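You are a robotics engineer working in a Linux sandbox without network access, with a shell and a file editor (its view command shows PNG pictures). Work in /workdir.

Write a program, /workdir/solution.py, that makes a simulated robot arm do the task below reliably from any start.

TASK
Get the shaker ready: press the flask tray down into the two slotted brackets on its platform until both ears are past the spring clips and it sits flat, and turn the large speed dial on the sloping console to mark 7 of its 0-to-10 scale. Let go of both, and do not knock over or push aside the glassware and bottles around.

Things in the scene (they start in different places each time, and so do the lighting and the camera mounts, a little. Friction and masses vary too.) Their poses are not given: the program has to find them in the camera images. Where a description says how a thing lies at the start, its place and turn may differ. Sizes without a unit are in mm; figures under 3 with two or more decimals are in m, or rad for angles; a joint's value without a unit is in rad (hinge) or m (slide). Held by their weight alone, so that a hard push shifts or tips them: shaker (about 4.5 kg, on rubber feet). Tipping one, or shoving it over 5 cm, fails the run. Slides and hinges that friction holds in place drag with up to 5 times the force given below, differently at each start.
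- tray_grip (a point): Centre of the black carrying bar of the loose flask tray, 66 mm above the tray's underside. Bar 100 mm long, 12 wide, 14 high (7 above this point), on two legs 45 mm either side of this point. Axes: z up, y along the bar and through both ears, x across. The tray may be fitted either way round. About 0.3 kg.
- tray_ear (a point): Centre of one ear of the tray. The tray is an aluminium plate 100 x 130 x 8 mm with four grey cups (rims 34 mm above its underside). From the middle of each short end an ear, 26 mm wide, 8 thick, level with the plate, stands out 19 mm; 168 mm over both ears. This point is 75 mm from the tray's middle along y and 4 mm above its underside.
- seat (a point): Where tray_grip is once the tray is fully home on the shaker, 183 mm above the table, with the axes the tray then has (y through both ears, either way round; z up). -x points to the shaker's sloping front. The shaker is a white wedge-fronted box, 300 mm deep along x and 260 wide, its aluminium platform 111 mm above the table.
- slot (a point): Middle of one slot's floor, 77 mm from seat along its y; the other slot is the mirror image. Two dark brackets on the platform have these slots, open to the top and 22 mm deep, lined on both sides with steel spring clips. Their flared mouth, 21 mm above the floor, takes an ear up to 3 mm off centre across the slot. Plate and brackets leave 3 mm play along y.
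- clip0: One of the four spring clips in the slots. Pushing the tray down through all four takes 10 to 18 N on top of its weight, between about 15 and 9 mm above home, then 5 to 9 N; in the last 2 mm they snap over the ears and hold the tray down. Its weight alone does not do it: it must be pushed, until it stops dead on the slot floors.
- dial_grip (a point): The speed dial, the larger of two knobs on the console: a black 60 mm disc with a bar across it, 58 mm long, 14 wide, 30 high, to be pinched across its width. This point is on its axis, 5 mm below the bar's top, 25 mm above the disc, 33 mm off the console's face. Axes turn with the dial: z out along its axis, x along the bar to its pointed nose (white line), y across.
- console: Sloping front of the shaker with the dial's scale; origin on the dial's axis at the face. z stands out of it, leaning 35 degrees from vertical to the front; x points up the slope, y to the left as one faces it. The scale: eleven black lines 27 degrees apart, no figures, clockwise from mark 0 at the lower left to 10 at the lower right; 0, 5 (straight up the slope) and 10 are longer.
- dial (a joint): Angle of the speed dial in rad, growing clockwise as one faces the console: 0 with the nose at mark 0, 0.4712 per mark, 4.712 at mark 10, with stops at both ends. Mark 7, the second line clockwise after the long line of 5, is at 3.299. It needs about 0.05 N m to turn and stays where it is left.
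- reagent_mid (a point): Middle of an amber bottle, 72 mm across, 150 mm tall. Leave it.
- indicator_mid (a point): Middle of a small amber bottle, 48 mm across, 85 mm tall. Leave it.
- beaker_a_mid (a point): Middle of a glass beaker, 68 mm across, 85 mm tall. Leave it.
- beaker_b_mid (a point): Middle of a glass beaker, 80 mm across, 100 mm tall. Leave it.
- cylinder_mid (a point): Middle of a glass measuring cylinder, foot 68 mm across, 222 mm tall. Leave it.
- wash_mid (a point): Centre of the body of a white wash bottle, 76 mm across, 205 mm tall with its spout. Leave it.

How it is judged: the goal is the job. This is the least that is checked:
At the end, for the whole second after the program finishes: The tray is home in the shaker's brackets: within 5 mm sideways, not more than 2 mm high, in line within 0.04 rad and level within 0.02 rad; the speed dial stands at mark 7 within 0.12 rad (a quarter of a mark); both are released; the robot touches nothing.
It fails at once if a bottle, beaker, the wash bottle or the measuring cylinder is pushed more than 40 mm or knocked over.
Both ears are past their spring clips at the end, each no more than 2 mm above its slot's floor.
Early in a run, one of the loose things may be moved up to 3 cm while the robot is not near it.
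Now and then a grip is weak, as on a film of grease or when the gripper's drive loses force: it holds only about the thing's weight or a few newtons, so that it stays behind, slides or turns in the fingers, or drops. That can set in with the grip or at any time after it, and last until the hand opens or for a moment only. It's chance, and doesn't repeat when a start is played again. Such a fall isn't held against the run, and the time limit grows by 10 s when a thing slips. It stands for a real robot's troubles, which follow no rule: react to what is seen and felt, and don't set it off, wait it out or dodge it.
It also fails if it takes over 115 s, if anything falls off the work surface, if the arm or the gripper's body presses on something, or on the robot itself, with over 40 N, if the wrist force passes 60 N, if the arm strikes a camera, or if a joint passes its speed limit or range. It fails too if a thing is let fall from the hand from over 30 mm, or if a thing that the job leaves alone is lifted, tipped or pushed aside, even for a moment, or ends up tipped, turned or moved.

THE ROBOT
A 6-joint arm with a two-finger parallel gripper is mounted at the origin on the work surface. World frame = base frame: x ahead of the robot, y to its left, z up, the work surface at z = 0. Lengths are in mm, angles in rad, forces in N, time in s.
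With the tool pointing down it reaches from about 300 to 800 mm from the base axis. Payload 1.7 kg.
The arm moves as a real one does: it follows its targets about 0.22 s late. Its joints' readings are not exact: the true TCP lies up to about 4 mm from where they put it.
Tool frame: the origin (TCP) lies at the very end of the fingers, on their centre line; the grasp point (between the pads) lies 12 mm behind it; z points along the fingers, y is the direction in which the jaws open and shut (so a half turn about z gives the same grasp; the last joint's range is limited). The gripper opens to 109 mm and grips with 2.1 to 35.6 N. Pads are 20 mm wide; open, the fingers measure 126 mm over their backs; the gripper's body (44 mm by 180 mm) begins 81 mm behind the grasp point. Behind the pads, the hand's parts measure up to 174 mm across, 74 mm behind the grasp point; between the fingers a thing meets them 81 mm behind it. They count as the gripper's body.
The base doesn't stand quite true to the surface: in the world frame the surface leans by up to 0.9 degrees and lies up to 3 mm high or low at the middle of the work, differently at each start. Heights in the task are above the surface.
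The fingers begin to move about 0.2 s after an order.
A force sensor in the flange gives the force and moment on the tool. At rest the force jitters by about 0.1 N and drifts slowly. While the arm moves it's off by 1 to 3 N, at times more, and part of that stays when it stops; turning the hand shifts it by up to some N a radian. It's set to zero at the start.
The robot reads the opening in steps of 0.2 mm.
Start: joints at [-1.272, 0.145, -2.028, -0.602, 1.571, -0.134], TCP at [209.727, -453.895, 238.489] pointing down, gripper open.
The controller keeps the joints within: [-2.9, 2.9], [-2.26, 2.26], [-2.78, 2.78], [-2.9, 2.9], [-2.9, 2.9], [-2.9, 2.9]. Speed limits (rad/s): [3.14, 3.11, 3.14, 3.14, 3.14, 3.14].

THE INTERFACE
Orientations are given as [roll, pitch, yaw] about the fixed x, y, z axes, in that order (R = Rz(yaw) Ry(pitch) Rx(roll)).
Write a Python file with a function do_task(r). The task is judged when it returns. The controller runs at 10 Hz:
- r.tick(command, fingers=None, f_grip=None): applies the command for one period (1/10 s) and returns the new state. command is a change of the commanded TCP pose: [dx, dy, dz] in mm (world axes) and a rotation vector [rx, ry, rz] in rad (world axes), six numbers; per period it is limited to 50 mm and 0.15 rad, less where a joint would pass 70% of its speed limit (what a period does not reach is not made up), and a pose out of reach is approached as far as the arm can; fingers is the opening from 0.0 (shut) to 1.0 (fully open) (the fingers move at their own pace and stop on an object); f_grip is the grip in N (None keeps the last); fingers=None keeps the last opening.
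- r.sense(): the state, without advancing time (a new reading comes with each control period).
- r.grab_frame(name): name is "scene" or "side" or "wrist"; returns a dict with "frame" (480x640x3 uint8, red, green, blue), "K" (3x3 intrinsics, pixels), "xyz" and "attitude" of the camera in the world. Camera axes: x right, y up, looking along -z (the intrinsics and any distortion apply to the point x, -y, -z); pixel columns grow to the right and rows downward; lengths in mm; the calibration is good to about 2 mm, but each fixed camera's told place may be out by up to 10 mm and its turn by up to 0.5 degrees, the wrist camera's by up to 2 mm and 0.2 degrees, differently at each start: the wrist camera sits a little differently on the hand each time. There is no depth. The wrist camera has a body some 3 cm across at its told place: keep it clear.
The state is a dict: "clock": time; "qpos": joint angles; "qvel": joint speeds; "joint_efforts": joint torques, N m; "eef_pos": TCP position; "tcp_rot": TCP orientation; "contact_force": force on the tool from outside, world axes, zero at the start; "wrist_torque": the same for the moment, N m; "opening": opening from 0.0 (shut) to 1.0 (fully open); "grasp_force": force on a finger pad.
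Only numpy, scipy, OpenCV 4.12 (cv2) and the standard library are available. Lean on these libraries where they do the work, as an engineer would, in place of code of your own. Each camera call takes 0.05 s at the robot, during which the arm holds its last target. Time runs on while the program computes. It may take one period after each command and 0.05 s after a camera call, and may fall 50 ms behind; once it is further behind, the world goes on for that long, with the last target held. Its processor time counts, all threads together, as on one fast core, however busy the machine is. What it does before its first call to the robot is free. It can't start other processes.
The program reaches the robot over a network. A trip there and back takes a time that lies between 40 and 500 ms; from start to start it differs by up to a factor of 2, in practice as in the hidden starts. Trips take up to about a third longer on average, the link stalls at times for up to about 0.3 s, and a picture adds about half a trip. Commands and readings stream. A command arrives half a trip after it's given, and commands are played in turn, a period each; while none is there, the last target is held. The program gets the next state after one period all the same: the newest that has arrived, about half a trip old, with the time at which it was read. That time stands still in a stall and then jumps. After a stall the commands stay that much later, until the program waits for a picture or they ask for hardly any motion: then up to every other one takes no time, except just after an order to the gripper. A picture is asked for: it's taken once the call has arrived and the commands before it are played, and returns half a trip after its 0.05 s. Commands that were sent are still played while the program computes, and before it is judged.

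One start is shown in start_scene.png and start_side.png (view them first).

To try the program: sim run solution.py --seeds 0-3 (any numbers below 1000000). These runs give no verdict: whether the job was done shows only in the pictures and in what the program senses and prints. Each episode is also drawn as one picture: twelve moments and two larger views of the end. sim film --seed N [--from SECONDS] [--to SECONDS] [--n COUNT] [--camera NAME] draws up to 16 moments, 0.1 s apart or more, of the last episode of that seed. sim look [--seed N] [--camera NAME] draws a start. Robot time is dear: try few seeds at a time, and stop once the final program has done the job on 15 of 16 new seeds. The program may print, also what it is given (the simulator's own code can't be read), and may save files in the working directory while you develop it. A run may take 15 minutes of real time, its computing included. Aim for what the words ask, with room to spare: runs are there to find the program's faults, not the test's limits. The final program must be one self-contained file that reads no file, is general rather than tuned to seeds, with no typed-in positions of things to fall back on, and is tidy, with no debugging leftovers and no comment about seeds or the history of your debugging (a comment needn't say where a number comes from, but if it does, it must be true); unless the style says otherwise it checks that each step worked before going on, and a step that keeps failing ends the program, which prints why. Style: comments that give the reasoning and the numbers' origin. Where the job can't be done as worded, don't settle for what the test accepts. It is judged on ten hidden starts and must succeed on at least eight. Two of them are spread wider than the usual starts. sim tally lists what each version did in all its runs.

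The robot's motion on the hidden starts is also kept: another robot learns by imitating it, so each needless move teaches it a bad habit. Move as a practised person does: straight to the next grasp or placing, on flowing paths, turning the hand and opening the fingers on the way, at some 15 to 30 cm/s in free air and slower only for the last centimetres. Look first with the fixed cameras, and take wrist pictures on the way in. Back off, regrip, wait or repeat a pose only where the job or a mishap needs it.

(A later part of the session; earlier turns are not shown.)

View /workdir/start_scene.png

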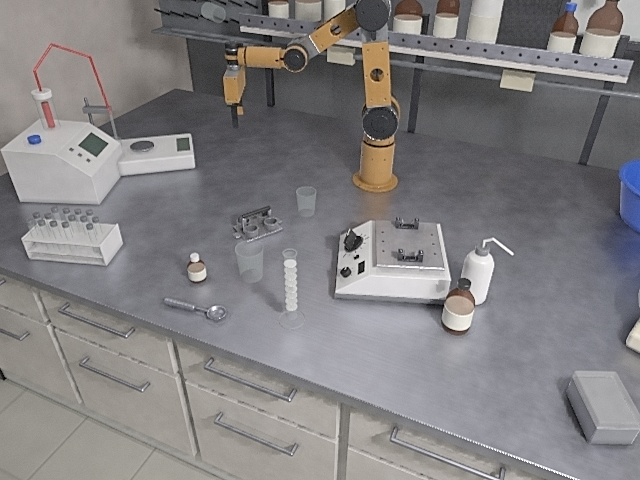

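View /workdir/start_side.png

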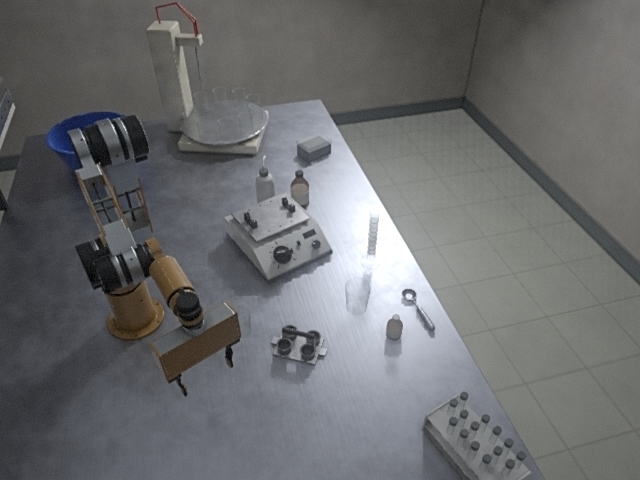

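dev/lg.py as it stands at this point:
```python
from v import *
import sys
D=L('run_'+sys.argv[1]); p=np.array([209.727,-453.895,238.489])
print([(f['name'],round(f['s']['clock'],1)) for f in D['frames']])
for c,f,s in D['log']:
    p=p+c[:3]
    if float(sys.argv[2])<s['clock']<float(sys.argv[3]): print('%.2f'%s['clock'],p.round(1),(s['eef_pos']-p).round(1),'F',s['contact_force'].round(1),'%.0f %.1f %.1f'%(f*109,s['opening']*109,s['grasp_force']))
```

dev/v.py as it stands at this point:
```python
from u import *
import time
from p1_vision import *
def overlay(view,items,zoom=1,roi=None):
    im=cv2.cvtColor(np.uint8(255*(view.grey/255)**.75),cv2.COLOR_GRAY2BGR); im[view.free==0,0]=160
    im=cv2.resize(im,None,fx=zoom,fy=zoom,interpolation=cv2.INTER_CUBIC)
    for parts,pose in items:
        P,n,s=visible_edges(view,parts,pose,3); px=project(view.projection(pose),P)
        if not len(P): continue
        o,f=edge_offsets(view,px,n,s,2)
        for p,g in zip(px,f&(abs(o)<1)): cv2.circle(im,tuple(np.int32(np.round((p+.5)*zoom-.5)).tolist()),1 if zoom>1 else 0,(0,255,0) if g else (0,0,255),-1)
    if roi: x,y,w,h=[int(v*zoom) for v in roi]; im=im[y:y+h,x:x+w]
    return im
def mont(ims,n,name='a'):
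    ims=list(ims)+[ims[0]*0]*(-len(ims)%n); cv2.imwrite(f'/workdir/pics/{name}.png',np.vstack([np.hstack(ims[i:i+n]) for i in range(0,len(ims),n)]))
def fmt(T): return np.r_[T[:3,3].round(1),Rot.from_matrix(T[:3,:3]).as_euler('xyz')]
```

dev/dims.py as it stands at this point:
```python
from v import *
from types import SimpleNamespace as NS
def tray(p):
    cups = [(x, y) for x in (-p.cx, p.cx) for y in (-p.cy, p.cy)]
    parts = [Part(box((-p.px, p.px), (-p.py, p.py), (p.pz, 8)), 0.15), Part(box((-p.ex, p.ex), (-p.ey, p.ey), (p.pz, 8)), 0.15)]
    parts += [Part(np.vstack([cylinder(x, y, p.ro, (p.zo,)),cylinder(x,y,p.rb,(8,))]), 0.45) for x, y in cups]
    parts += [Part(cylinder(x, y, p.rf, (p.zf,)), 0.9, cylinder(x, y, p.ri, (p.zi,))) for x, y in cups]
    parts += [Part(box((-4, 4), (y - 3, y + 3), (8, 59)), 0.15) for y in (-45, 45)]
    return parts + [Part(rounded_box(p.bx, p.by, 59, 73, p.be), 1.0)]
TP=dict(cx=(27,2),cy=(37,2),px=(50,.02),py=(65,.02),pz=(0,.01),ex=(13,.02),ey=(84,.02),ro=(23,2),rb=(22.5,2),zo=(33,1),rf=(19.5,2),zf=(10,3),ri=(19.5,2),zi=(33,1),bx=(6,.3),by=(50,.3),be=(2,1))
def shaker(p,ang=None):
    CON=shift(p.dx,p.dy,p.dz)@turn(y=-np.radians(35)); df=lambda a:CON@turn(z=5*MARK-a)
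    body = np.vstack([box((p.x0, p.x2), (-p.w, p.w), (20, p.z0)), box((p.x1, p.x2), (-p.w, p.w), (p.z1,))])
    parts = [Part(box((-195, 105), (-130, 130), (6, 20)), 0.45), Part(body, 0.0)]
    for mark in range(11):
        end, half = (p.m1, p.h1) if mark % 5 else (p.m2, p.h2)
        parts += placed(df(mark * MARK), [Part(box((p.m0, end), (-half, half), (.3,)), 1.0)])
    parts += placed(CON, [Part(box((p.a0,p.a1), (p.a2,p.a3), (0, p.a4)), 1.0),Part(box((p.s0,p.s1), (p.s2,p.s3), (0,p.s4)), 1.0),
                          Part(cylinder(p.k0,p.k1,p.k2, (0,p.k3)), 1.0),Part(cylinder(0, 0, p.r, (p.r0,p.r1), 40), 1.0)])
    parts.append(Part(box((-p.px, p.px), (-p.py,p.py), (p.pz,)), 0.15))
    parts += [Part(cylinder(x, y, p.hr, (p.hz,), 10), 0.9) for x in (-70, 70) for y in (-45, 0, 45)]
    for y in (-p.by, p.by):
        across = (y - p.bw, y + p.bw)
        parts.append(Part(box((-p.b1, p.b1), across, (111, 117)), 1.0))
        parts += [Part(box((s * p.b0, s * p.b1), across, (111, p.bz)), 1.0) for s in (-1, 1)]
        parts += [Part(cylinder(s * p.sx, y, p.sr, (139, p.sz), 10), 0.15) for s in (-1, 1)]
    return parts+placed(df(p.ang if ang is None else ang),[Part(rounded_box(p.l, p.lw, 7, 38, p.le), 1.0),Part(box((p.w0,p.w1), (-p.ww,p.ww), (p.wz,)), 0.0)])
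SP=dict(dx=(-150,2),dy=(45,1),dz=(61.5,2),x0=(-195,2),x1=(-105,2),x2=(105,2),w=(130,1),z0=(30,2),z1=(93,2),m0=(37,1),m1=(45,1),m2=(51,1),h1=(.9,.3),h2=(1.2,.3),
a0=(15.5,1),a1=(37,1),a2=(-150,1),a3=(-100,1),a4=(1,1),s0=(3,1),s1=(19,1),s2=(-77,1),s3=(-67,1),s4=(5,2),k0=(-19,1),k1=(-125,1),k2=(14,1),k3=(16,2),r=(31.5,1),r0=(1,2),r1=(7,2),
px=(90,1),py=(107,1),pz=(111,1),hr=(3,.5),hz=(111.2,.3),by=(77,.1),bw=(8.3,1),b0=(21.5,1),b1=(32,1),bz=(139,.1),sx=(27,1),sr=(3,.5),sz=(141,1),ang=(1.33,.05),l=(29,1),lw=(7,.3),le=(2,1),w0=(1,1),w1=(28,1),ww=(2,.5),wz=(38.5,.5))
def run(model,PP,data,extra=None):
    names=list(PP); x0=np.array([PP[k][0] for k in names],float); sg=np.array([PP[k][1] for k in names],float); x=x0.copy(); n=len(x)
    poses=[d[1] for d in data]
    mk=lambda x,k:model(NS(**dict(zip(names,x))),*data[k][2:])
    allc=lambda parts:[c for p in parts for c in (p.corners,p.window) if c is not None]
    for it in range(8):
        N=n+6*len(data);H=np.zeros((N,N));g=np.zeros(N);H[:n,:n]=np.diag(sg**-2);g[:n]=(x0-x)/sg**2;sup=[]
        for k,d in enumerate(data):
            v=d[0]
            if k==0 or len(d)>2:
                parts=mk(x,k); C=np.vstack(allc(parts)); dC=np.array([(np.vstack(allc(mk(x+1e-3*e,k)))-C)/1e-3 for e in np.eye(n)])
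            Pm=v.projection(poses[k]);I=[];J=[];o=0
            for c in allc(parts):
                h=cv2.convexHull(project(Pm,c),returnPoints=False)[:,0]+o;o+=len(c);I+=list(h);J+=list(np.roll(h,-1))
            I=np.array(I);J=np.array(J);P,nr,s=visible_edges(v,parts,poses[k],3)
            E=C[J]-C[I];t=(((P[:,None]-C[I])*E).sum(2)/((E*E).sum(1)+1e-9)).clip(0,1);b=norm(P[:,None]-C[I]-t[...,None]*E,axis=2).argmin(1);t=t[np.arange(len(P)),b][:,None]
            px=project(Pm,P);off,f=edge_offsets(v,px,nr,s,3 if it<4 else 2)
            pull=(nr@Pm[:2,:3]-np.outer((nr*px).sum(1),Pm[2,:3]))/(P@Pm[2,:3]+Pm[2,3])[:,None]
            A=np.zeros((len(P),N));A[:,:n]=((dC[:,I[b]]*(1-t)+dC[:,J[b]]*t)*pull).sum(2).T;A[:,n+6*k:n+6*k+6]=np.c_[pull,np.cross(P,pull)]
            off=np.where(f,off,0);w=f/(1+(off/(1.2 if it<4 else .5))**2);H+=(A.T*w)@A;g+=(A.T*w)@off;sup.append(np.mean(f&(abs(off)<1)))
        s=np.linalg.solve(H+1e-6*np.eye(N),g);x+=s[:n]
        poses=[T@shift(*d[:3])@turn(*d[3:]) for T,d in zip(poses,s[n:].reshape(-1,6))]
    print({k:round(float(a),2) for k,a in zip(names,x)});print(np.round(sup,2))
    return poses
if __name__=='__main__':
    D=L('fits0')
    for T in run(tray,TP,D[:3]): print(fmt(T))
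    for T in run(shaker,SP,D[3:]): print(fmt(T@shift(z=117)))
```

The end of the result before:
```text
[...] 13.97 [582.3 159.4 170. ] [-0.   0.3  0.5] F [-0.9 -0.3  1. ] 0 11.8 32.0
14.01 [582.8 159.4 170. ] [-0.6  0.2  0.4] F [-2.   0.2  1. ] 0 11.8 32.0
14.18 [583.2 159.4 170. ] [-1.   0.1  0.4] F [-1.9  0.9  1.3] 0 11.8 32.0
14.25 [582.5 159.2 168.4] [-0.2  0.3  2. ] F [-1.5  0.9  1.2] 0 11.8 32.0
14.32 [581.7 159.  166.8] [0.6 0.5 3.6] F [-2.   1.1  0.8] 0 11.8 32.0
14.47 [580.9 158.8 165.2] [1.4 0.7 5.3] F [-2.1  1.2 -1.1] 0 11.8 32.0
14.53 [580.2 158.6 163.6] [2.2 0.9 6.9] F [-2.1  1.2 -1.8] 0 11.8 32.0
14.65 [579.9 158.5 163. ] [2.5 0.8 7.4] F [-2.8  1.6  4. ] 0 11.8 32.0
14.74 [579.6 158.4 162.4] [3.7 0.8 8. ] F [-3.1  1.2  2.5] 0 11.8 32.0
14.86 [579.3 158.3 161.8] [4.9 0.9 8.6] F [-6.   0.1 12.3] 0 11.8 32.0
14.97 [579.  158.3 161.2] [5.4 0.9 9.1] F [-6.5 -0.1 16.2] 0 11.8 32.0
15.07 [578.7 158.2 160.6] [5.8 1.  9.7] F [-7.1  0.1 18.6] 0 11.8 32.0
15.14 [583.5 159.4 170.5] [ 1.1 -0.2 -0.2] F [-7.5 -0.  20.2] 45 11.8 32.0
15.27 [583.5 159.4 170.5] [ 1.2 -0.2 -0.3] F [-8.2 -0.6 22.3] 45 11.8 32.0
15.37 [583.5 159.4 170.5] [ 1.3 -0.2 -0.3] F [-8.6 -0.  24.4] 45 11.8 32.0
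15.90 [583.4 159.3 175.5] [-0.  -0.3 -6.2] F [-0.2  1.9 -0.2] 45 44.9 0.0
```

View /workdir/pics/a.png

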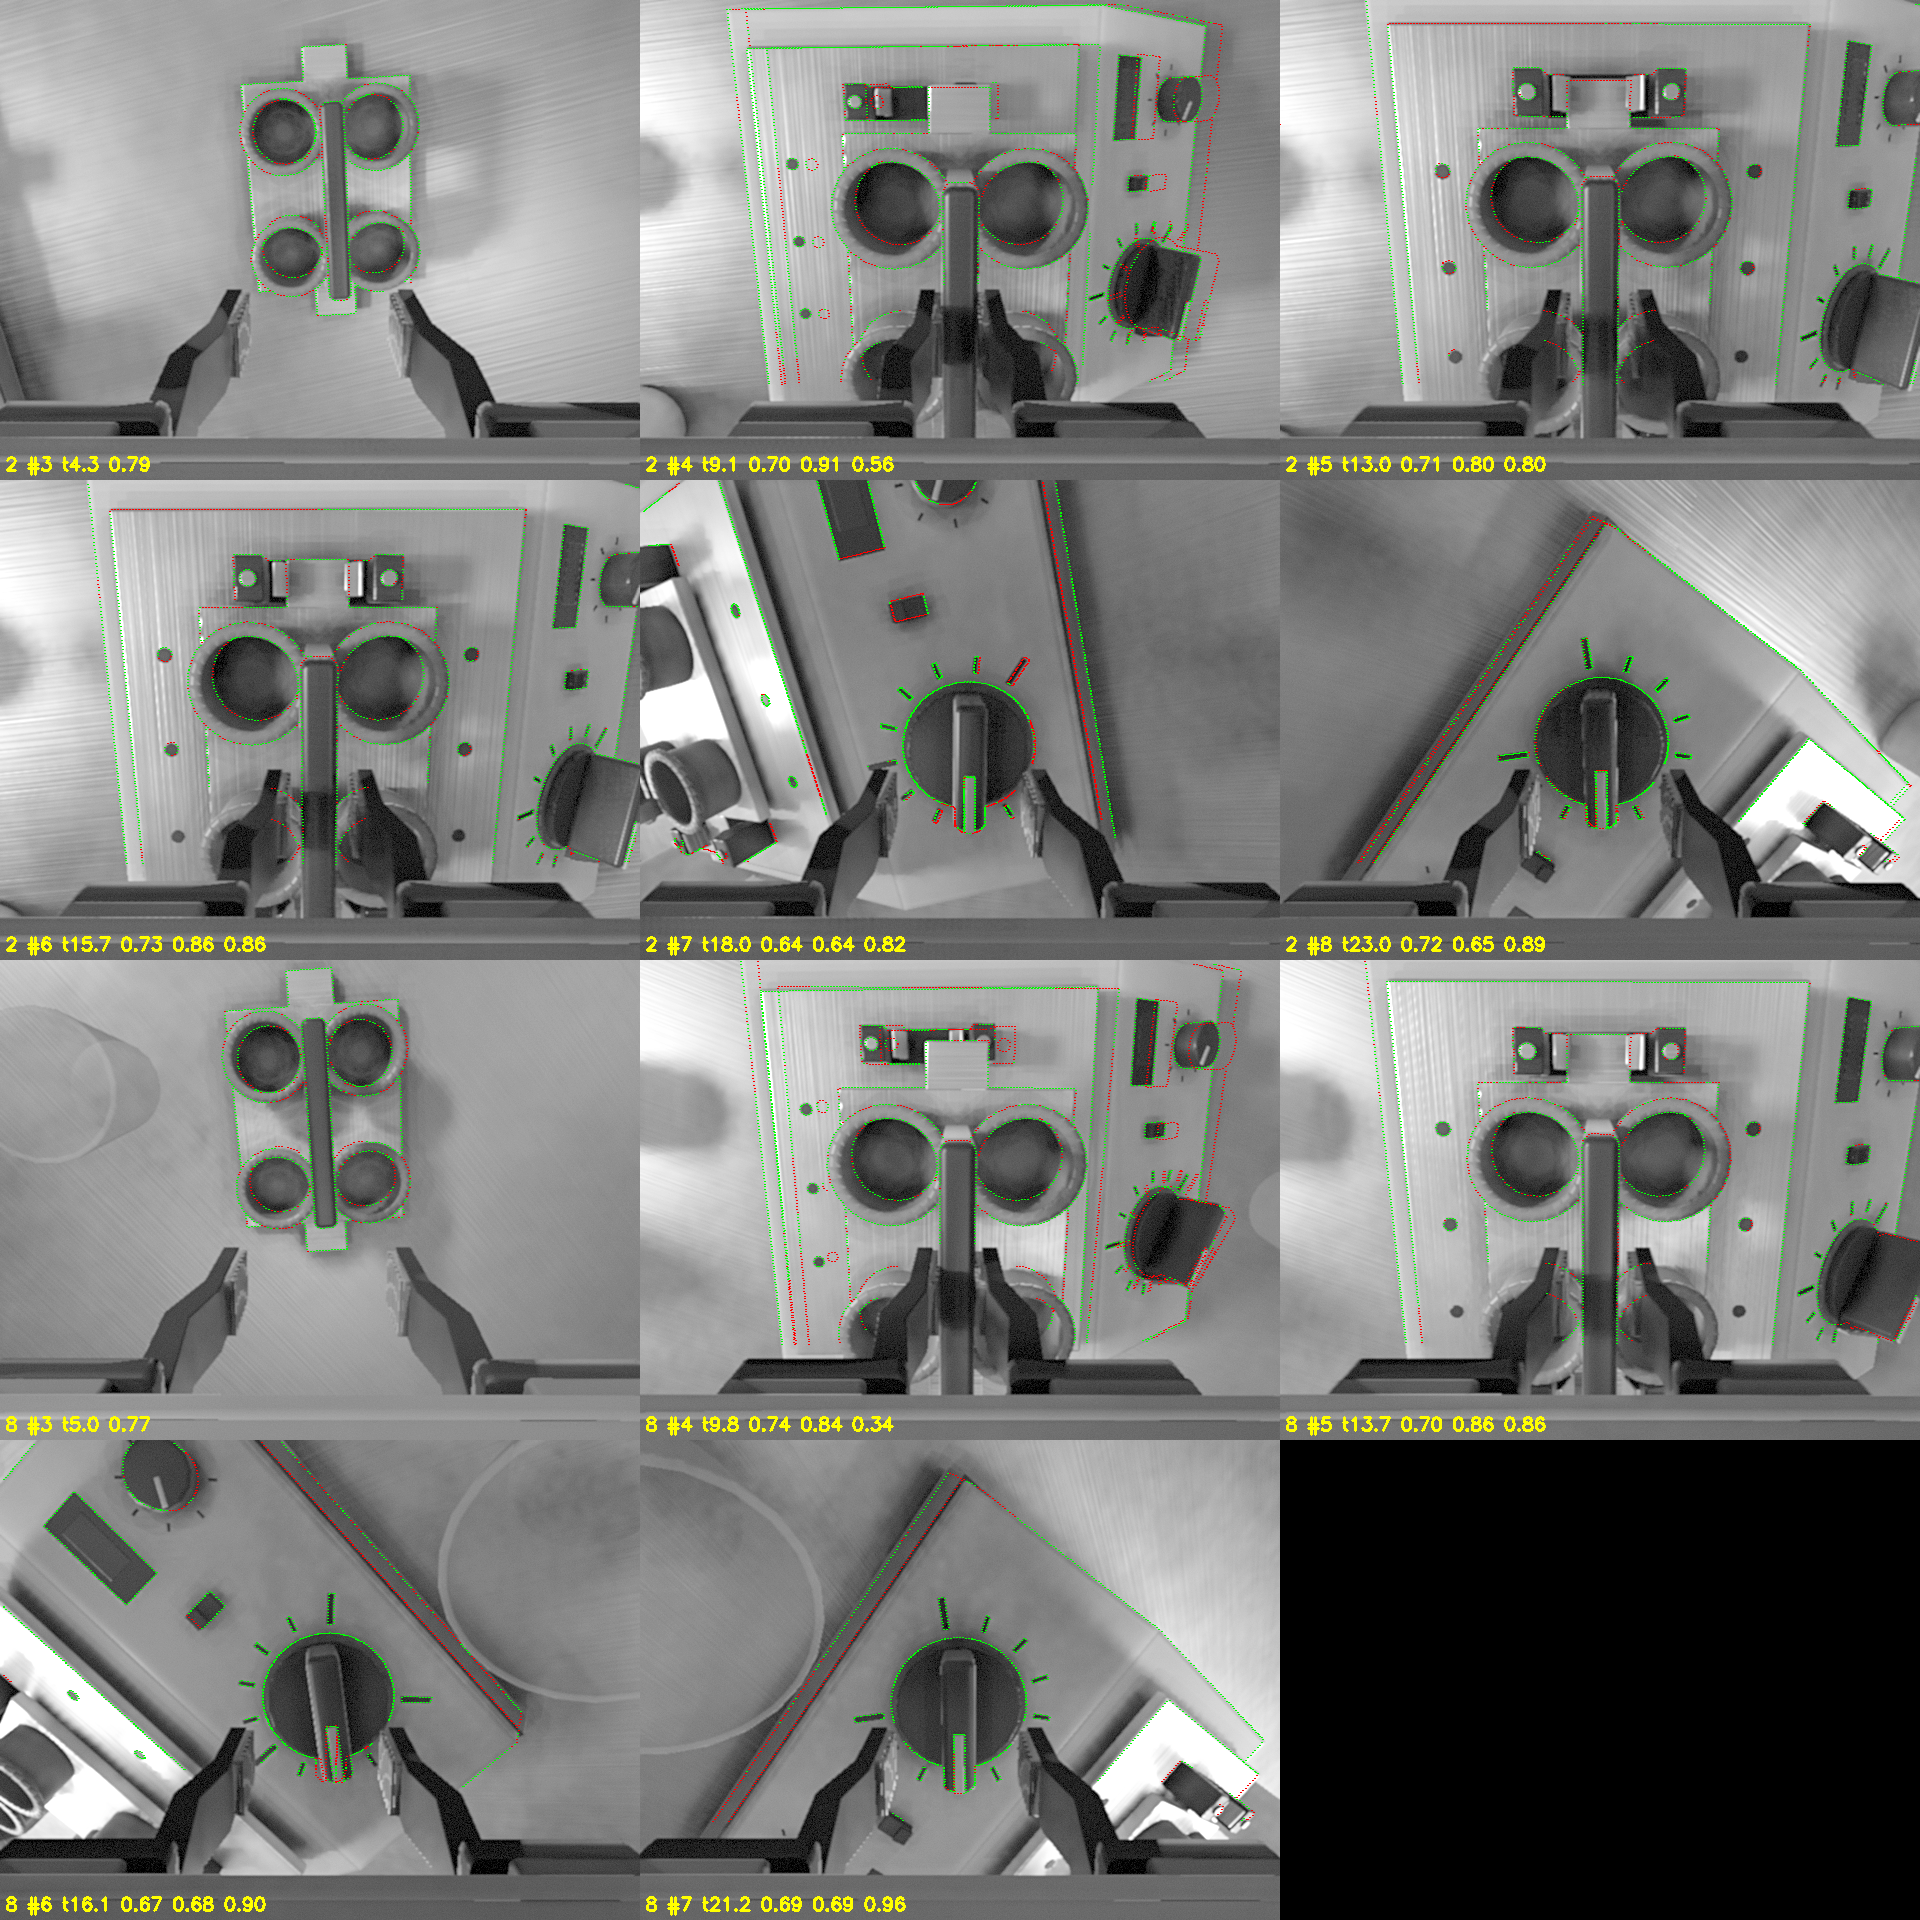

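```bash
cd /workdir/dev; python3 lg.py 2 18.5 23; python3 lg.py 8 17 21 | awk 'NR%2'; python3 lg.py 1 17 28 | awk 'NR%2'; python3 - <<'E'
from v import *
for s in (1,2,8):
    D=L(f'run_{s}')
    for q in D['fits']:
        if q['tool'] is not None and len(q['parts'])>30: print(s,q['n'],fmt(q['pose']@CONSOLE)[:3],fmt(q['pose'])[3:],round(q['support'],2),(inv(q['tool'])@q['cam'])[:3,3])
E
```

```text
[('wrist', 0.3), ('side', 0.6), ('scene', 0.9), ('wrist', 4.3), ('wrist', 9.1), ('wrist', 13.0), ('wrist', 15.7), ('wrist', 18.0), ('wrist', 23.0)]
18.54 [520.7  -1.9  83.7] [  0.  -17.7  22.7] F [0.1 0.4 0. ] 44 44.0 0.0
18.68 [520.7  -1.9  83.7] [ -0.4 -11.1  13.6] F [ 0.5 -0.6  1. ] 0 44.0 0.0
18.77 [520.7  -1.9  83.7] [-0.5 -7.   7.7] F [0.2 1.5 0.2] 0 44.0 0.0
18.84 [520.7  -1.9  83.7] [-0.5 -4.7  4.5] F [0.9 0.4 0.3] 0 44.0 0.0
18.97 [520.7  -1.9  83.7] [-0.3 -1.8  1.3] F [-0.1  1.1  0.1] 0 44.0 0.0
18.97 [520.7  -1.9  83.7] [-0.3 -1.8  1.3] F [-0.1  1.1  0.1] 0 44.0 0.0
19.17 [520.7  -1.9  83.7] [ 0.2 -0.5  0.6] F [-0.5  0.4  0.4] 0 23.1 0.0
19.28 [520.7  -1.9  83.7] [ 0.2 -0.5  0.5] F [-1.5 -0.4  1.7] 0 13.7 31.9
19.34 [520.7  -1.9  83.7] [ 0.2 -0.5  0.4] F [-1.5 -1.   2.6] 0 13.7 31.9
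19.47 [520.7  -1.9  83.7] [ 0.2 -0.5  0.4] F [-2.1 -1.2  4.2] 0 13.7 31.9
19.57 [520.7  -1.9  83.7] [ 0.3 -0.5  0.4] F [-3.2 -1.3  5. ] 0 13.7 31.9
19.68 [520.7  -1.9  83.7] [ 0.3 -0.5  0.4] F [-4.4 -3.5  5.8] 0 13.7 31.9
19.76 [520.7  -1.9  83.7] [ 0.3 -0.5  0.4] F [-3.9 -4.2  6.5] 0 13.7 32.0
19.88 [520.7  -1.9  83.7] [ 0.3 -0.5  0.4] F [-5.  -4.1  6. ] 0 13.7 32.0
19.98 [520.7  -1.9  83.7] [ 0.2 -0.6  0.3] F [-5.4 -5.5  5.8] 0 13.7 32.0
20.07 [520.7  -1.9  83.7] [ 0.1 -0.7  0.2] F [-6.3 -6.1  6. ] 0 13.7 32.0
20.15 [520.7  -1.9  83.7] [ 0.1 -0.7  0.2] F [-6.7 -6.7  5.6] 0 13.7 31.9
20.28 [520.7  -2.   83.8] [-0.  -0.9  0. ] F [-8.5 -9.3  7.5] 0 13.7 31.9
20.36 [520.7  -2.   83.8] [-0.1 -0.9 -0.1] F [-10.9  -9.6   8. ] 0 13.7 31.9
20.48 [520.6  -2.1  83.8] [-0.2 -0.9 -0.3] F [-12.6 -10.7  11.9] 0 13.7 31.9
20.55 [520.5  -2.2  83.9] [-0.2 -0.8 -0.4] F [-13.9 -12.3  13.2] 0 13.7 31.9
20.66 [520.4  -2.3  84. ] [-0.2 -0.8 -0.6] F [-16.  -13.9  15.3] 0 13.7 32.0
20.74 [520.2  -2.4  84.2] [-0.1 -0.7 -0.9] F [-19.7 -14.8  18.5] 0 13.7 32.0
20.85 [520.   -2.6  84.4] [-0.1 -0.6 -1.1] F [-23.1 -17.7  22.1] 0 13.7 32.1
20.97 [519.8  -2.7  84.6] [ 0.  -0.4 -1.5] F [-26.3 -20.1  27.2] 0 13.7 32.1
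21.08 [519.5  -3.   84.9] [ 0.2 -0.1 -1.8] F [-30.9 -21.2  32.6] 0 13.7 32.3
21.18 [519.1  -3.2  85.3] [ 0.5  0.3 -2.3] F [-27.8 -15.6  26.9] 0 13.7 32.2
21.28 [518.8  -3.4  85.6] [ 0.7  0.6 -2.6] F [-31.1 -16.7  32.3] 0 13.7 32.3
21.37 [518.4  -3.6  86. ] [ 0.9  0.9 -2.9] F [-30.7 -16.   30.8] 0 13.7 32.4
21.45 [518.4  -3.6  86. ] [ 0.7  1.  -2.8] F [-28.7 -15.2  27.5] 0 13.7 32.4
21.57 [518.4  -3.6  86. ] [ 0.4  1.1 -2.6] F [-24.1 -13.3  21.1] 0 13.7 32.3
21.67 [518.4  -3.6  86. ] [ 0.2  1.2 -2.5] F [-20.2 -10.4  17.3] 44 13.7 32.2
21.74 [518.4  -3.6  86. ] [ 0.1  1.3 -2.4] F [-16.4  -9.4  11.9] 44 13.7 32.2
21.87 [518.4  -3.6  86. ] [-0.   1.3 -2.3] F [-13.4  -9.9   8.8] 44 13.7 32.2
21.96 [518.4  -5.5  88.8] [-0.   3.2 -5.1] F [-12.8  -9.6   8.5] 44 13.7 32.1
22.03 [518.4 -10.6  96.4] [ -0.1   8.3 -12.7] F [-12.7  -9.3   8.1] 44 13.7 32.1
22.17 [518.4 -16.5 105.2] [ -0.2  14.8 -21.5] F [-1.8 -1.3 -0.6] 44 28.3 0.0
22.27 [518.4 -20.7 111.5] [ -0.8  18.9 -27.4] F [-1.4 -1.1 -0.1] 44 41.6 0.0
22.38 [518.4 -23.3 115.3] [ -2.2  19.9 -29.4] F [-0.5 -1.2 -1. ] 44 43.7 0.0
22.48 [518.4 -24.3 116.8] [ -2.1  17.1 -25.2] F [-1.8 -1.  -1.8] 44 44.0 0.0
22.57 [518.4 -24.3 116.8] [ -1.   12.8 -18.3] F [-1.7 -1.7 -1.6] 44 44.0 0.0
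[('wrist', 0.3), ('side', 0.8), ('scene', 1.2), ('wrist', 5.0), ('wrist', 9.8), ('wrist', 13.7), ('wrist', 16.1), ('wrist', 21.2)]
17.15 [644.9 -24.2  81.2] [ 1.5 -3.9  5.6] F [ 4.1  0.2 -2.8] 0 44.0 0.0
17.42 [644.9 -24.2  81.2] [ 0.7 -0.6  2.2] F [ 4.7 -0.6 -2.9] 0 34.3 0.0
17.57 [644.9 -24.2  81.2] [ 0.6 -0.6  1.8] F [ 3.4 -4.1 -2.7] 0 13.7 32.0
17.75 [644.9 -24.2  81.2] [ 0.6 -0.5  1.8] F [ 1.9 -4.8 -0. ] 0 13.7 32.0
18.01 [644.9 -24.2  81.2] [ 0.7 -0.6  1.7] F [ 0.2 -4.7  4.1] 0 13.7 32.0
18.18 [644.9 -24.2  81.2] [ 0.7 -0.6  1.7] F [ 0.1 -5.4  4.2] 0 13.7 32.0
18.38 [644.9 -24.2  81.2] [ 0.6 -0.6  1.7] F [-0.6 -6.5  4.8] 0 13.7 32.0
18.62 [644.9 -24.2  81.2] [ 0.6 -0.7  1.6] F [-3.5 -9.1  4.5] 0 13.7 32.0
18.81 [644.8 -24.2  81.3] [ 0.6 -0.7  1.5] F [-5.3 -9.4  6.1] 0 13.7 32.0
18.99 [644.7 -24.3  81.4] [ 0.7 -0.7  1.4] F [-9.7 -8.7  8.9] 0 13.7 32.0
19.20 [644.4 -24.4  81.5] [ 0.8 -0.6  1.2] F [-13.3  -8.3  11.6] 0 13.7 32.1
19.40 [644.1 -24.6  81.8] [ 1.1 -0.5  0.9] F [-16.   -7.3  16.9] 0 13.7 32.1
19.55 [644.1 -24.6  81.8] [ 1.  -0.5  0.9] F [-17.6  -8.4  18.3] 0 13.7 32.2
19.83 [644.1 -24.6  81.8] [ 0.9 -0.4  0.8] F [-20.   -7.8  25.3] 44 13.7 32.2
20.00 [645.  -26.5  84.7] [ 0.1  1.5 -2.1] F [-19.9  -7.7  25.9] 44 13.7 32.2
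20.22 [649.9 -37.4 101.8] [ -5.5  13.4 -20.1] F [-1.3  3.2  0.1] 44 23.4 0.0
20.41 [653.  -44.3 112.5] [ -8.8  20.3 -30.9] F [-1.2  2.4  0.8] 44 43.2 0.0
20.52 [653.4 -45.3 114.1] [ -9.2  20.4 -30.2] F [-2.   3.4 -0.6] 44 43.9 0.0
[('wrist', 0.3), ('side', 0.7), ('scene', 1.1), ('wrist', 4.7), ('wrist', 10.2), ('wrist', 13.9), ('side', 14.4), ('scene', 14.8), ('wrist', 17.1), ('wrist', 21.5), ('wrist', 27.3)]
17.27 [642.7  52.3 105.8] [ 3.9 -3.8  7.8] F [0.6 5.7 1.5] 44 45.1 0.0
17.52 [635.3  61.5  91. ] [ 12.1 -13.4  22.2] F [1.2 5.  0.5] 44 45.1 0.0
17.70 [631.4  67.8  80.9] [ 14.6 -19.1  28. ] F [ 1.3  6.3 -0. ] 44 44.0 0.0
17.93 [630.8  68.7  79.4] [  8.2 -13.6  16.8] F [1.5 4.9 0.6] 0 44.0 0.0
18.12 [630.8  68.7  79.4] [ 2.8 -5.   6.8] F [2.6 3.8 1. ] 0 44.0 0.0
18.32 [630.8  68.7  79.4] [ 1.  -1.   2.8] F [1.5 4.3 0.5] 0 44.0 0.0
18.53 [630.8  68.7  79.4] [ 0.7 -0.3  1.9] F [1.1 4.6 1.1] 0 19.2 0.0
18.73 [630.8  68.7  79.4] [ 0.9 -0.4  1.8] F [3.4 0.2 1.7] 0 13.7 32.0
18.86 [630.8  68.7  79.4] [ 0.9 -0.5  1.7] F [ 1.3 -0.6  6. ] 0 13.7 32.0
19.11 [630.8  68.7  79.4] [ 0.9 -0.4  1.7] F [ 0.6 -1.4  7.8] 0 13.7 32.0
19.29 [630.8  68.7  79.4] [ 0.9 -0.5  1.7] F [ 2.5 -0.8  6.4] 0 13.7 32.0
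19.52 [630.8  68.7  79.4] [ 1.  -0.5  1.6] F [ 2.1 -1.9  5.1] 0 13.7 32.0
19.73 [630.8  68.7  79.4] [ 1.  -0.6  1.6] F [ 3.4 -3.9  2.6] 0 13.9 32.0
19.89 [630.8  68.7  79.4] [ 1.  -0.6  1.6] F [ 4.  -5.8  4.5] 0 13.9 32.0
20.13 [630.8  68.7  79.4] [ 1.  -0.7  1.5] F [ 1.5 -7.8  4.4] 44 13.9 32.0
20.33 [630.8  68.7  79.4] [ 1.  -0.7  1.5] F [ 1.6 -8.7  3.2] 44 13.9 32.0
20.51 [634.7  61.9  90.4] [-2.9  6.1 -9.6] F [ 2.  -9.4  3.9] 44 13.9 32.0
20.70 [640.3  52.1 106.3] [ -9.1  16.9 -26.7] F [ 2.3  0.7 -1. ] 44 33.3 0.0
20.93 [642.3  48.6 112. ] [-12.2  20.2 -31.5] F [ 2.   1.7 -2.3] 44 43.9 0.0
21.59 [642.2  48.7 111.7] [-0.2  0.2 -0.5] F [ 2.9  1.9 -2.2] 88 44.0 0.0
21.78 [641.6  49.7 110.3] [ 0.6 -1.   1.4] F [ 2.6  2.  -2.5] 88 44.0 0.0
21.95 [640.6  51.3 107.9] [ 1.5 -2.6  3.9] F [ 2.   1.4 -3.1] 88 44.0 0.0
22.20 [639.7  52.8 105.5] [ 2.3 -4.7  6.3] F [ 2.7  1.3 -2.2] 88 76.4 0.0
22.36 [638.8  54.4 103.1] [ 3.  -6.7  7.6] F [ 2.4  2.4 -1.8] 88 87.5 0.0
22.58 [638.   55.9 100.6] [ 2.8 -7.   7.3] F [3.3 4.2 0.1] 88 88.1 0.0
22.77 [637.2  57.2  98.5] [ 2.9 -6.9  7.5] F [3.  4.2 1.1] 88 88.1 0.0
22.99 [636.7  58.1  97. ] [ 2.5 -6.4  6.5] F [2.  4.9 1.1] 88 88.1 0.0
23.18 [632.3  66.   83.8] [  6.1 -12.9  17.6] F [1.4 5.7 1.1] 88 88.1 0.0
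23.38 [631.7  67.1  81.8] [  6.1 -13.1  17.7] F [0.4 4.6 1.5] 0 88.1 0.0
23.59 [631.7  67.1  81.8] [ 4.5 -8.4 12.3] F [-0.   5.2  1.8] 0 88.1 0.0
23.80 [631.7  67.1  81.8] [ 1.  -1.9  3.7] F [0.3 4.9 1.2] 0 88.1 0.0
23.96 [631.7  67.1  81.8] [ 0.4 -0.6  1.1] F [0.4 5.7 0.8] 0 69.7 0.0
24.20 [631.7  67.1  81.8] [ 0.3 -0.4  0.7] F [-2.9  4.2  6.3] 0 57.7 32.0
24.38 [631.7  67.1  81.8] [ 0.3 -0.4  0.7] F [-3.4  3.7  7.2] 0 57.7 32.1
24.60 [631.7  67.1  81.8] [ 0.3 -0.3  0.7] F [-3.7  3.4  7.3] 0 57.7 32.1
24.77 [631.7  67.1  81.8] [ 0.3 -0.4  0.7] F [-3.7  3.4  7.9] 0 57.7 32.1
25.00 [631.7  67.1  81.8] [ 0.3 -0.3  0.7] F [-4.1  3.1  9.2] 0 57.7 32.1
25.19 [631.7  67.1  81.8] [ 0.3 -0.3  0.7] F [-4.3  2.4  8.9] 0 57.7 32.1
25.39 [631.7  67.1  81.8] [ 0.3 -0.3  0.7] F [-4.5  1.6  8.4] 0 57.7 32.1
25.58 [631.7  67.1  81.8] [ 0.3 -0.3  0.7] F [-2.4  1.   6.6] 0 57.7 32.0
25.77 [631.7  67.1  81.8] [ 0.3 -0.4  0.7] F [-3.9 -0.3  6.9] 0 57.7 32.0
25.99 [631.7  67.1  81.8] [ 0.3 -0.5  0.7] F [-3.6 -3.4  6.7] 88 57.7 31.9
26.19 [632.7  65.3  84.9] [-0.7  1.3 -2.4] F [-4.5 -2.4  6.1] 88 57.7 31.9
26.38 [638.3  55.1 102.5] [ -6.4  11.9 -20.4] F [ 2.7  1.7 -2.2] 88 64.1 0.0
26.57 [641.8  48.6 113.6] [-10.2  18.6 -31.9] F [ 2.5  1.  -1.9] 88 86.8 0.0
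26.78 [642.3  47.7 115.2] [ -9.3  16.3 -27.5] F [ 2.   2.1 -2.4] 88 88.1 0.0
1 4 [627.8  81.2  58.1] [ 0.013 -0.012  2.078] 0.78 [  67.221   -0.153 -161.147]
1 4 [627.8  81.2  58.1] [ 0.013 -0.012  2.078] 0.78 [  67.221   -0.153 -161.147]
1 5 [627.6  81.5  58.6] [ 0.014 -0.01   2.077] 0.69 [  67.221   -0.153 -161.147]
1 5 [627.6  81.5  58.6] [ 0.014 -0.01   2.077] 0.69 [  67.221   -0.153 -161.147]
1 8 [623.3  82.1  57.8] [ 0.006 -0.008  2.078] 0.72 [  67.221   -0.153 -161.147]
1 8 [623.2  82.1  57.8] [ 0.005 -0.009  2.078] 0.71 [  67.221   -0.153 -161.147]
1 9 [624.7  79.9  59.7] [-0.002  0.025  2.074] 0.73 [  67.221   -0.153 -161.147]
1 9 [624.7  79.9  59.7] [-0.002  0.025  2.074] 0.73 [  67.221   -0.153 -161.147]
1 10 [625.   79.9  60.2] [0.004 0.028 2.079] 0.73 [  67.221   -0.153 -161.147]
1 10 [625.   79.9  60.2] [0.004 0.028 2.079] 0.73 [  67.221   -0.153 -161.147]
2 4 [523.8  14.7  59.7] [-0.    -0.007  1.476] 0.91 [  67.991   -1.648 -162.074]
2 4 [523.    3.5  60.2] [-0.001 -0.008  1.478] 0.56 [  67.991   -1.648 -162.074]
2 5 [524.2  14.6  59.6] [-0.001 -0.007  1.473] 0.8 [  67.991   -1.648 -162.074]
2 5 [524.2  14.6  59.6] [-0.001 -0.007  1.473] 0.8 [  67.991   -1.648 -162.074]
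2 6 [524.2  14.6  59.5] [-0.001 -0.008  1.474] 0.86 [  67.991   -1.648 -162.074]
2 6 [524.2  14.6  59.5] [-0.001 -0.008  1.474] 0.86 [  67.991   -1.648 -162.074]
2 7 [522.3  12.9  61.8] [-0.006  0.015  1.477] 0.64 [  67.991   -1.648 -162.074]
2 7 [522.2  12.8  61.8] [-0.007  0.015  1.476] 0.64 [  67.991   -1.648 -162.074]
2 8 [520.9  17.   58.7] [-0.014 -0.019  1.474] 0.72 [  67.991   -1.648 -162.074]
2 8 [520.8  15.6  59.6] [-0.011 -0.005  1.476] 0.65 [  67.991   -1.648 -162.074]
8 4 [642.   -9.6  59.8] [0.005 0.002 1.963] 0.84 [  66.98    -0.673 -161.469]
8 4 [644.2 -16.6  56.2] [-0.033  0.001  1.944] 0.34 [  66.98    -0.673 -161.469]
8 5 [642.1  -9.8  59.8] [0.006 0.001 1.963] 0.86 [  66.98    -0.673 -161.469]
8 5 [642.1  -9.8  59.8] [0.006 0.001 1.963] 0.86 [  66.98    -0.673 -161.469]
8 6 [639.2 -10.2  59.4] [-0.003  0.005  1.96 ] 0.67 [  66.98    -0.673 -161.469]
8 6 [639.2 -10.2  59.4] [-0.003  0.005  1.96 ] 0.68 [  66.98    -0.673 -161.469]
8 7 [638.4 -10.2  60.2] [-0.001  0.004  1.962] 0.69 [  66.98    -0.673 -161.469]
8 7 [638.4 -10.2  60.2] [-0.001  0.004  1.962] 0.69 [  66.98    -0.673 -161.469]
```

```bash
cd /workdir/dev; python3 - <<'E'
s=open('dims.py').read()
s=s.replace("(20, p.z0)","(p.zb, p.z0)").replace("box((-195, 105), (-130, 130), (6, 20))","box((p.xb, 105), (-p.wb, p.wb), (p.za, p.zb))").replace("SP=dict(","SP=dict(zb=(28,2),za=(7,3),xb=(-195,1),wb=(130,1),")
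s=s.replace("parts += [Part(np.vstack([cylinder(x, y, p.ro, (p.zo,)),cylinder(x,y,p.rb,(8,))]), 0.45) for x, y in cups]","parts += [Part(cylinder(x,y,p.rb,(8,33)), 0.45) for x, y in cups]+[Part(cylinder(x, y, p.ro, (p.zo,)), 0.45) for x, y in cups]").replace("cx=(27,2),cy=(37,2)","cx=(26.1,2),cy=(36.2,2)").replace("ro=(23,2),rb=(22.5,2)","ro=(23.7,2),rb=(21.5,2)").replace("rf=(19.5,2),zf=(10,3),ri=(19.5,2)","rf=(18.8,2),zf=(12,3),ri=(18.5,2)")
s=s[:s.index("if __name__")]
open('dims.py','w').write(s)
E
cat > t7.py <<'E'
from dims import *
D=L('fits0'); T=D[:3]; S=[(v,p,1.33) for v,p in D[3:]]; tag=[(0,i) for i in range(3,14)]; tt=[(0,i) for i in range(3)]
for s in (1,2,8):
    R=L(f'run_{s}')
    for f in R['frames']:
        for kind in 'TS':
            Q=[q for q in R['fits'] if q['n']==f['n'] and q['tool'] is not None and (len(q['parts'])>30 if kind=='S' else 10<len(q['parts'])<30)]
            if not Q: continue
            q=max(Q,key=lambda q:q['support']); v=View(f); v.pose=q['cam']; v.free=q['free']; v.tool=q['tool']
            if kind=='T': T.append((v,q['pose'])); tt.append((s,f['n'])); continue
            d=[x for x in R['fits'] if x['n']>=f['n'] and len(x['parts'])==3][0]
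            a=5*MARK-yaw_of(inv(q['pose']@CONSOLE)@d['pose']); S.append((v,q['pose'],a)); tag.append((s,f['n']))
for t,P in zip(tt,run(tray,TP,T)): print(t,fmt(P))
for t,P,d in zip(tag,run(shaker,SP,S),S): print(t,fmt(P@HOME),fmt(P@CONSOLE@shift(z=30))[:3],None if d[0].tool is None else d[0].tool[:3,0])
E
python3 t7.py
```

```text
{'cx': 26.16, 'cy': 36.32, 'px': 49.97, 'py': 64.99, 'pz': 0.0, 'ex': 12.99, 'ey': 84.02, 'ro': 23.87, 'rb': 20.87, 'zo': 33.73, 'rf': 18.69, 'zf': 11.85, 'ri': 18.53, 'zi': 33.05, 'bx': 5.57, 'by': 49.73, 'be': 2.27}
[0.75 0.75 0.77 0.78 0.79 0.74 0.79 0.74 0.79 0.79 0.78 0.81 0.76]
(0, 0) [ 538.1   -290.1     -2.5      0.014   -0.004    0.5  ]
(0, 1) [ 546.2   -277.4     -3.       0.015   -0.001    0.499]
(0, 2) [ 546.2   -277.5     -2.9      0.014    0.001    0.501]
(1, 3) [ 607.5   -266.1     -3.1      0.002    0.011    0.213]
(1, 4) [597.1   223.6   164.9    -0.013   0.002   2.056]
(1, 5) [595.7   235.4   113.8     0.001  -0.004   2.078]
(2, 3) [ 581.1   -266.7     -6.3     -0.004   -0.013    1.386]
(2, 4) [577.3   137.    166.8     0.009  -0.006   1.465]
(2, 5) [582.2   159.9   115.6    -0.003  -0.009   1.476]
(2, 6) [584.4   159.6   115.7    -0.004  -0.009   1.476]
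(8, 3) [ 428.6   -208.4     -1.9      0.002   -0.002    2.514]
(8, 4) [623.    131.8   164.3    -0.012  -0.001   1.949]
(8, 5) [626.7   147.2   114.1     0.003  -0.002   1.963]
{'zb': 28.01, 'za': 1.91, 'xb': -193.57, 'wb': 131.71, 'dx': -150.44, 'dy': 45.06, 'dz': 61.32, 'x0': -195.48, 'x1': -104.97, 'x2': 104.86, 'w': 129.96, 'z0': 30.03, 'z1': 92.5, 'm0': 37.18, 'm1': 44.98, 'm2': 51.96, 'h1': 1.12, 'h2': 1.45, 'a0': 16.12, 'a1': 37.87, 'a2': -149.98, 'a3': -100.3, 'a4': 0.51, 's0': 4.29, 's1': 19.63, 's2': -76.7, 's3': -67.4, 's4': 4.46, 'k0': -18.42, 'k1': -125.22, 'k2': 14.29, 'k3': 14.77, 'r': 32.8, 'r0': -0.06, 'r1': 2.09, 'px': 89.07, 'py': 106.68, 'pz': 110.07, 'hr': 3.35, 'hz': 111.02, 'by': 76.96, 'bw': 8.5, 'b0': 21.85, 'b1': 32.38, 'bz': 138.84, 'sx': 26.99, 'sr': 2.96, 'sz': 140.96, 'ang': 1.33, 'l': 28.57, 'lw': 6.46, 'le': 2.55, 'w0': 1.78, 'w1': 28.25, 'ww': 2.26, 'wz': 37.99}
[0.81 0.84 0.73 0.93 0.93 0.94 0.9  0.88 0.81 0.93 0.92 0.81 0.77 0.69 0.89 0.87 0.89 0.85 0.86 0.7  0.77 0.89 0.89 0.86 0.85]
(0, 3) [564.3   130.7   121.5    -0.005  -0.012   1.424] [495.5 -28.5  88. ] None
(0, 4) [564.5   131.1   119.9    -0.005   0.003   1.424] [495.6 -28.6  89. ] None
(0, 5) [565.    130.3   121.4    -0.006  -0.014   1.424] [496.2 -28.8  87.7] None
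(0, 6) [565.    130.    120.5     0.007  -0.012   1.426] [496.1 -29.3  87.5] None
(0, 7) [566.    130.    120.1     0.007  -0.01    1.426] [497.1 -29.3  87.5] None
(0, 8) [566.9   131.5   120.2     0.004  -0.01    1.426] [498.1 -27.9  87.4] None
(0, 9) [567.5   129.5   120.4    -0.007  -0.014   1.424] [498.8 -29.6  86.5] None
(0, 10) [568.    130.4   120.3     0.005  -0.013   1.425] [499.1 -28.8  87.1] None
(0, 11) [567.3   128.3   120.4     0.004  -0.002   1.425] [498.2 -31.1  88.9] None
(0, 12) [567.    129.7   120.7     0.006  -0.016   1.425] [498.  -29.3  87. ] None
(0, 13) [567.2   128.9   120.2     0.003  -0.013   1.426] [498.5 -30.4  86.9] None
(1, 4) [595.    234.6   115.8     0.015  -0.013   2.078] [636.6  66.1  83.1] [0.886 0.464 0.001]
(1, 5) [595.    235.3   116.3     0.014  -0.011   2.077] [636.5  66.8  83.9] [ 0.875  0.484 -0.022]
(1, 8) [589.5   235.6   115.2     0.003  -0.019   2.077] [631.2  67.5  80.9] [0.731 0.666 0.147]
(1, 9) [590.9   235.6   113.     -0.003   0.012   2.072] [632.4  66.4  83.6] [ 0.81  -0.328 -0.486]
(1, 10) [590.8   235.5   112.8    -0.003   0.014   2.072] [632.4  66.3  83.9] [ 0.841 -0.307 -0.445]
(2, 4) [582.9   159.9   117.1    -0.     -0.009   1.476] [522.3  -2.7  84.4] [ 0.994 -0.105  0.005]
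(2, 5) [583.7   159.8   117.     -0.003  -0.008   1.473] [522.6  -2.7  84.3] [ 0.995 -0.095  0.016]
(2, 6) [583.6   159.7   117.     -0.002  -0.009   1.473] [522.5  -2.7  84.2] [ 0.995 -0.097  0.005]
(2, 7) [581.2   159.    116.4    -0.01    0.009   1.474] [520.4  -4.1  86.3] [ 0.953 -0.275 -0.127]
(2, 8) [579.4   159.9   118.6    -0.012  -0.018   1.473] [518.7  -2.3  83.8] [-0.849 -0.408 -0.335]
(8, 4) [626.3   147.    115.8     0.006   0.      1.964] [648.9 -25.4  84.9] [ 0.929  0.371 -0.002]
(8, 5) [626.3   146.9   115.6     0.005   0.001   1.964] [648.9 -25.6  84.8] [ 0.924  0.383 -0.015]
(8, 6) [623.4   146.    115.     -0.002   0.004   1.963] [646.  -26.4  84.3] [ 0.884 -0.244 -0.399]
(8, 7) [622.6   145.9   115.5     0.002   0.004   1.963] [645.1 -26.6  85. ] [-0.564 -0.754 -0.337]
```

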